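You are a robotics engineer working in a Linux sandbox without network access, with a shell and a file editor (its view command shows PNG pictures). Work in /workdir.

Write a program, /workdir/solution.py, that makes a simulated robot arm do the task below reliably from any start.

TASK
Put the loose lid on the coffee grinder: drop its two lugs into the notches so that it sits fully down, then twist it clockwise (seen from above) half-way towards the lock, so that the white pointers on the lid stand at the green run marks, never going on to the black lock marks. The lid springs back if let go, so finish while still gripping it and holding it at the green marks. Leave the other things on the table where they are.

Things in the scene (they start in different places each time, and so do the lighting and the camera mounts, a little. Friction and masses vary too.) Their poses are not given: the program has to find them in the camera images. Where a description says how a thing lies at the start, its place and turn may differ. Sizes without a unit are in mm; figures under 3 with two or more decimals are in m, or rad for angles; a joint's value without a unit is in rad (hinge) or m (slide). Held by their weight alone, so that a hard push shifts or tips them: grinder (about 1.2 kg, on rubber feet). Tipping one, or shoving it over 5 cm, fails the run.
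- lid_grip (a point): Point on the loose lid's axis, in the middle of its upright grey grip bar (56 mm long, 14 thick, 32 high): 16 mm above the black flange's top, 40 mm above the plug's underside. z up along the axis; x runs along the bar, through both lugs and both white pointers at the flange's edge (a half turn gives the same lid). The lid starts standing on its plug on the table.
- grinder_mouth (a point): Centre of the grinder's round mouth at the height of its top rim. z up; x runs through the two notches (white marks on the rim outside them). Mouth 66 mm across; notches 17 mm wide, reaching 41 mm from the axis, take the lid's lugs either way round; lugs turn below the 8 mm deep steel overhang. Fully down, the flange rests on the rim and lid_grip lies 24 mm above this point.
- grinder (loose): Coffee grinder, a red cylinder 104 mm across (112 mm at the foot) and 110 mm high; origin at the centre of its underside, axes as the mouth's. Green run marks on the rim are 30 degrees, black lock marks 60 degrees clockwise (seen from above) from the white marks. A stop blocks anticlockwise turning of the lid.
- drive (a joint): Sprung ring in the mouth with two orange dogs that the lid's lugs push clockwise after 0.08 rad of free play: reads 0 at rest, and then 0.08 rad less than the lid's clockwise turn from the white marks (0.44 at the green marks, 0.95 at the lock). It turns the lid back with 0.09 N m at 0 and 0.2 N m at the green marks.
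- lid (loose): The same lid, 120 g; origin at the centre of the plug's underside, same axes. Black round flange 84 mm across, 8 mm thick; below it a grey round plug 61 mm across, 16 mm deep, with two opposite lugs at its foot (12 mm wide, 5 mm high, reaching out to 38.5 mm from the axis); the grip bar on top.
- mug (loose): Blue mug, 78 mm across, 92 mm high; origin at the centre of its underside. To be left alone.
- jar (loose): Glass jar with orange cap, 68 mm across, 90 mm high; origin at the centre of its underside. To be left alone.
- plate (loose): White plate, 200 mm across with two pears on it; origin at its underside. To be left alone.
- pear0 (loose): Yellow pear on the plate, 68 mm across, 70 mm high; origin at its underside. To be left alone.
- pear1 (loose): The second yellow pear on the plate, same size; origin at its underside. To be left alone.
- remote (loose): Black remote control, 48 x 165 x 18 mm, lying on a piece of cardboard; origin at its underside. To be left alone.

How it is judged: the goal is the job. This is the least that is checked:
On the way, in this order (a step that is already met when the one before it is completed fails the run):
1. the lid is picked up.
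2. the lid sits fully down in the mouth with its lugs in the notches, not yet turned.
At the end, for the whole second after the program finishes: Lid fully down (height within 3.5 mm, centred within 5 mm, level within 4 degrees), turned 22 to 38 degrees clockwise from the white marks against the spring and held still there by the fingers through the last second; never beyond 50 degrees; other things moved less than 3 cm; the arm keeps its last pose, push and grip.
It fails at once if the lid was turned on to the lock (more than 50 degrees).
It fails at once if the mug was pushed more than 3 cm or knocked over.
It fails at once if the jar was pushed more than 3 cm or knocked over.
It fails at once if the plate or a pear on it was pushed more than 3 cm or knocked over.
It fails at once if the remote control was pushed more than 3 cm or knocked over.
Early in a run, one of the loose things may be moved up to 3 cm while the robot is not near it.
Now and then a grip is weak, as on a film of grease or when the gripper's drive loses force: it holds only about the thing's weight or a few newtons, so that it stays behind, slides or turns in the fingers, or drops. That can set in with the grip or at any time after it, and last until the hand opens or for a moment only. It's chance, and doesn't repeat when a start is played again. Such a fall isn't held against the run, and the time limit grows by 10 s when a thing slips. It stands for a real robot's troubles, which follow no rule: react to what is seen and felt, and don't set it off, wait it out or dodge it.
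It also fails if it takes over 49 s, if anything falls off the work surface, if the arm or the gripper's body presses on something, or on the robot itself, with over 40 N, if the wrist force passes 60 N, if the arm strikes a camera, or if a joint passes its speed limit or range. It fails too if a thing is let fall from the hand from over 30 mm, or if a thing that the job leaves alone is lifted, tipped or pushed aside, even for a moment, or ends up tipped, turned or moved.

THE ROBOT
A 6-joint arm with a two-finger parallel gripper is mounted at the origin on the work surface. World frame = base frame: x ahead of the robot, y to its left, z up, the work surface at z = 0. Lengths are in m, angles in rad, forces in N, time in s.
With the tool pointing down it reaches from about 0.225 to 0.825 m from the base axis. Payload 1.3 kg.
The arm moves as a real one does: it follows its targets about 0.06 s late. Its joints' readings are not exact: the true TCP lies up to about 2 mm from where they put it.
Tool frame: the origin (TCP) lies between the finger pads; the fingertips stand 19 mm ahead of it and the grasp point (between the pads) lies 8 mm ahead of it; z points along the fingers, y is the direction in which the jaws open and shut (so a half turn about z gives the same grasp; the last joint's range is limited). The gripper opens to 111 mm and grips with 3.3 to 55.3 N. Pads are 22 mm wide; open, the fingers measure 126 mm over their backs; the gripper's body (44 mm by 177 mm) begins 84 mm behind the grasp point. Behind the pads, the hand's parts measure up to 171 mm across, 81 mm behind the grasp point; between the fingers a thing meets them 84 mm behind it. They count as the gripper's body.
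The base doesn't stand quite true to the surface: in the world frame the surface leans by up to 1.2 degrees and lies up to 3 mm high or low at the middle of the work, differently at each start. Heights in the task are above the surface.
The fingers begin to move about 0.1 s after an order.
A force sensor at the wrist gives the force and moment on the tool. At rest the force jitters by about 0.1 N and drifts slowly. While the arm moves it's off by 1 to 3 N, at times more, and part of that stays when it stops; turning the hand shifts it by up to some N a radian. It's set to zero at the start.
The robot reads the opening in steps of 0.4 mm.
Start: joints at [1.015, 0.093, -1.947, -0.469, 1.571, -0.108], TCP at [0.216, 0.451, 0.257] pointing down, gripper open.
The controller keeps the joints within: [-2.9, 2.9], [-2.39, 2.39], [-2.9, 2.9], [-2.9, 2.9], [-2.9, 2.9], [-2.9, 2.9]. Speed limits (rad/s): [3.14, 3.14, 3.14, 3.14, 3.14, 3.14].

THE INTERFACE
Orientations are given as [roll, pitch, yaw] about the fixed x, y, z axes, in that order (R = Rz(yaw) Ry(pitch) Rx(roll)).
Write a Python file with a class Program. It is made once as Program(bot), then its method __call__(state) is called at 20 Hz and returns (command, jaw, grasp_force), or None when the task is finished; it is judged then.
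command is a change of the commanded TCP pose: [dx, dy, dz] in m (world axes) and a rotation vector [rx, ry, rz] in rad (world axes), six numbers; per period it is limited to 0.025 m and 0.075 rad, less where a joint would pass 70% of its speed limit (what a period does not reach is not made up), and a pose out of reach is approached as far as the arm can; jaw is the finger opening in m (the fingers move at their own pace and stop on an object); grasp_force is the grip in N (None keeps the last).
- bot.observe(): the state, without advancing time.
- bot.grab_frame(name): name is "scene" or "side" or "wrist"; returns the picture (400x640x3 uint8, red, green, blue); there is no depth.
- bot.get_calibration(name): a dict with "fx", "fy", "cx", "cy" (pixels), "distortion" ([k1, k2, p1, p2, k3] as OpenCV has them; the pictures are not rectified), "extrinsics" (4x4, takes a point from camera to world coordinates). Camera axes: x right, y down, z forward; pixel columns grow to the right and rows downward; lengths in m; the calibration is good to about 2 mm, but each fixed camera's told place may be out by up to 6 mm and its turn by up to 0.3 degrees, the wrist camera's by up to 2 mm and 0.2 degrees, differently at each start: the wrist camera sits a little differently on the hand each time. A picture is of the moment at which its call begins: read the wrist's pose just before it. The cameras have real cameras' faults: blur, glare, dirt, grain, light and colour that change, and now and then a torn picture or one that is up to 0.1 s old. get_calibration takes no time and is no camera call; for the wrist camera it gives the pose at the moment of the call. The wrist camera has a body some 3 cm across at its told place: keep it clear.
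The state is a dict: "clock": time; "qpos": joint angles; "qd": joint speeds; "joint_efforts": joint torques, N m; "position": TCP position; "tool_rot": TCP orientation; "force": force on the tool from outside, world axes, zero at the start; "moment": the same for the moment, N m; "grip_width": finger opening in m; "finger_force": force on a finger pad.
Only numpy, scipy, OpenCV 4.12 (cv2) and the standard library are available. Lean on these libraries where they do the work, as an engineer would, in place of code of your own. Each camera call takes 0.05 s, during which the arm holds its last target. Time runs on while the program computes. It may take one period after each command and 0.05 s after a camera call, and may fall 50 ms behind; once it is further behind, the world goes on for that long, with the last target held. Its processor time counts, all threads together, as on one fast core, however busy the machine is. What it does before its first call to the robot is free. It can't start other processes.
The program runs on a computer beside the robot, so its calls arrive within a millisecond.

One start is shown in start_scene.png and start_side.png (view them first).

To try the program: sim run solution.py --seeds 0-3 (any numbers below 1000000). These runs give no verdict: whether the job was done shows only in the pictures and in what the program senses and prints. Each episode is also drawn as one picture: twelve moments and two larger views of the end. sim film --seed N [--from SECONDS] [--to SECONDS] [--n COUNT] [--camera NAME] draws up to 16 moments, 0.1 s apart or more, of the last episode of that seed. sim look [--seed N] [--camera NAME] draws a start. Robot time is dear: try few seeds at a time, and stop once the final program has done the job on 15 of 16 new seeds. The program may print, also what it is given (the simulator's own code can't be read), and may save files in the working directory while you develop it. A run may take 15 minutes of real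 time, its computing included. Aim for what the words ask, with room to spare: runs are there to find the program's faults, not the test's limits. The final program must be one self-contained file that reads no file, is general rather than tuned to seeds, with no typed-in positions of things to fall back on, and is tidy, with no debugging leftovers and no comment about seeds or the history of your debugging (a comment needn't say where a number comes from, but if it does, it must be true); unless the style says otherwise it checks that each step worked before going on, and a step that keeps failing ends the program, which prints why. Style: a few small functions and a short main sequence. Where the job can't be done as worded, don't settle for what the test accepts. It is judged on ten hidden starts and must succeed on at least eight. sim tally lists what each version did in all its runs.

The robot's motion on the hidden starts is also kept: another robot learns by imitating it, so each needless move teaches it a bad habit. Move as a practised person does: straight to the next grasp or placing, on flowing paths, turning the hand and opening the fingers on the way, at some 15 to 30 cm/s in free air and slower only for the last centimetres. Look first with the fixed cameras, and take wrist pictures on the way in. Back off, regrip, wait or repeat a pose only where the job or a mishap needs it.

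View /workdir/start_scene.png

View /workdir/start_side.png

```bash
cd /workdir; ls -la; sim --help; sim run --help; sim look --help; sim film --help; nproc; python3 -V
```

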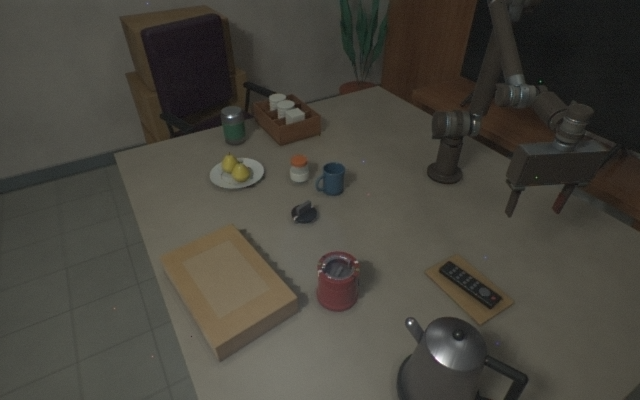

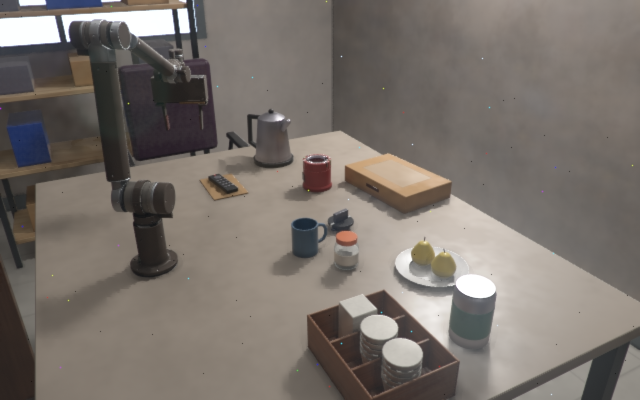

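```text
total 532
drwxr-xr-x  3 agent agent   4096 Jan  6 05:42 .
drwxr-xr-x 23 root  root    4096 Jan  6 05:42 ..
drwxr-xr-x  2 agent agent   4096 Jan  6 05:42 pics
-rw-r--r--  1 agent agent 302025 Jan  1  1970 start_scene.png
-rw-r--r--  1 agent agent 228917 Jan  1  1970 start_side.png
usage: sim [-h] {run,look,film,tally} ...

positional arguments:
  {run,look,film,tally}

options:
  -h, --help            show this help message and exit
usage: sim run [-h] [--seeds SEEDS] [--film] program

positional arguments:
  program

options:
  -h, --help     show this help message and exit
  --seeds SEEDS
  --film
usage: sim look [-h] [--seed SEED] [--camera CAMERA]

options:
  -h, --help       show this help message and exit
  --seed SEED
  --camera CAMERA
usage: sim film [-h] [--seed SEED] [--from START] [--to STOP] [--n N]
                [--camera CAMERA]

options:
  -h, --help       show this help message and exit
  --seed SEED
  --from START
  --to STOP
  --n N
  --camera CAMERA
4
Python 3.13.15
```

```bash
cd /workdir; for s in 1 2 3; do sim look --seed $s; done; sim look --seed 1 --camera wrist; ls pics
mkdir -p d; cat > probe.py <<'E'
import numpy as np, cv2, pickle, time
class Program:
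    def __init__(s,bot):
        s.bot=bot
        st=bot.observe(); d={'st':st}
        for n in ('scene','side','wrist'):
            d[n]=(bot.get_calibration(n),bot.grab_frame(n))
        np.set_printoptions(precision=4,suppress=True)
        print(st)
        for n in ('scene','side','wrist'): print(n,d[n][0])
        pickle.dump(d,open('d/p_%d.pkl'%(time.time()*1000),'wb'))
    def __call__(s,st): return None
E
sim run probe.py --seeds 0-1; ls d
```

```text
picture: /workdir/pics/look_1.png
picture: /workdir/pics/look_2.png
picture: /workdir/pics/look_3.png
picture: /workdir/pics/look_4.png
look_1.png
look_2.png
look_3.png
look_4.png
seed 0: ran (1.45 s)
  peaks (forces smoothed over 0.04 s; joint_speed as a share of its limit): {'wrist_N': 1.9, 'joint_speed': 0.02}
  printed:
    {'clock': 0.0, 'qpos': array([ 1.0177,  0.1039, -1.9538, -0.4597,  1.5759, -0.1076]), 'qd': array([ 0.0051, -0.0402,  0.0491, -0.0618, -0.0065,  0.0002]), 'joint_efforts': array([ -0.0218, -10.616 ,   8.0431,  -1.8527,  -0.0095,   0.0133]), 'position': array([0.2125, 0.4485, 0.2475]), 'tool_rot': array([-3.1336,  0.0266,  1.1253]), 'force': array([0., 0., 0.]), 'moment': array([-0.0001, -0.0012,  0.0007]), 'finger_force': 0.0, 'grip_width': 0.111168}
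    scene {'fx': 386.82, 'fy': 386.19, 'cx': 320.83, 'cy': 200.46, 'distortion': array([0., 0., 0., 0., 0.]), 'extrinsics': array([[-0.8618,  0.3174, -0.3958,  0.9952],
           [ 0.5071,  0.5612, -0.6542,  0.7837],
           [ 0.0145, -0.7644, -0.6446,  0.8616],
           [ 0.    ,  0.    ,  0.    ,  1.    ]])}
    side {'fx': 505.22222222222223, 'fy': 504.7888888888889, 'cx': 319.55555555555554, 'cy': 195.2111111111111, 'distortion': array([0., 0., 0., 0., 0.]), 'extrinsics': array([[ 0.8943, -0.1825,  0.4086, -0.1083],
           [-0.4475, -0.3703,  0.814 , -1.304 ],
           [ 0.0027, -0.9108, -0.4129,  0.743 ],
           [ 0.    ,  0.    ,  0.    ,  1.    ]])}
    wrist {'fx': 365.1777777777778, 'fy': 366.23333333333335, 'cx': 319.5, 'cy': 199.5, 'distortion': array([-0.063,  0.06 ,  0.   ,  0.   ,  0.   ]), 'extrinsics': array([[ 0.9024, -0.4128, -0.1238,  0.2308],
           [-0.4308, -0.8709, -0.2366,  0.5159],
           [-0.0102,  0.2668, -0.9637,  0.3898],
           [ 0.    ,  0.    ,  0.    ,  1.    ]])}
seed 1: ran (1.45 s)
  peaks (forces smoothed over 0.04 s; joint_speed as a share of its limit): {'wrist_N': 1.85, 'joint_speed': 0.02}
  printed:
    {'clock': 0.0, 'qpos': array([ 1.0153,  0.1039, -1.9539, -0.4596,  1.5764, -0.1076]), 'qd': array([ 0.0052, -0.0373,  0.0506, -0.0627,  0.0052,  0.0005]), 'joint_efforts': array([ -1.9291, -10.4935,   8.1604,  -1.8581,   0.0221,   0.031 ]), 'position': array([0.2135, 0.448 , 0.2474]), 'tool_rot': array([-3.1331,  0.0267,  1.123 ]), 'force': array([0., 0., 0.]), 'moment': array([0.0133, 0.0089, 0.005 ]), 'finger_force': 0.0, 'grip_width': 0.111168}
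    scene {'fx': 386.82, 'fy': 386.19, 'cx': 320.83, 'cy': 200.46, 'distortion': array([0., 0., 0., 0., 0.]), 'extrinsics': array([[-0.8521,  0.3137, -0.4189,  1.011 ],
           [ 0.523 ,  0.5402, -0.6593,  0.7727],
           [ 0.0195, -0.7809, -0.6244,  0.8029],
           [ 0.    ,  0.    ,  0.    ,  1.    ]])}
    side {'fx': 505.22222222222223, 'fy': 504.7888888888889, 'cx': 319.55555555555554, 'cy': 195.2111111111111, 'distortion': array([0., 0., 0., 0., 0.]), 'extrinsics': array([[ 0.8864, -0.234 ,  0.3995, -0.0961],
           [-0.4613, -0.3735,  0.8048, -1.2805],
           [-0.0391, -0.8976, -0.439 ,  0.7806],
           [ 0.    ,  0.    ,  0.    ,  1.    ]])}
    wrist {'fx': 365.1777777777778, 'fy': 366.23333333333335, 'cx': 319.5, 'cy': 199.5, 'distortion': array([-0.063,  0.06 ,  0.   ,  0.   ,  0.   ]), 'extrinsics': array([[ 0.9012, -0.4151, -0.1245,  0.2322],
           [-0.4332, -0.8698, -0.2363,  0.5152],
           [-0.0102,  0.2668, -0.9637,  0.3898],
           [ 0.    ,  0.    ,  0.    ,  1.    ]])}
2 run
p_1799214170941.pkl
p_1799214172037.pkl
```

View /workdir/pics/look_1.png

View /workdir/pics/look_2.png

View /workdir/pics/look_3.png

View /workdir/pics/look_4.png

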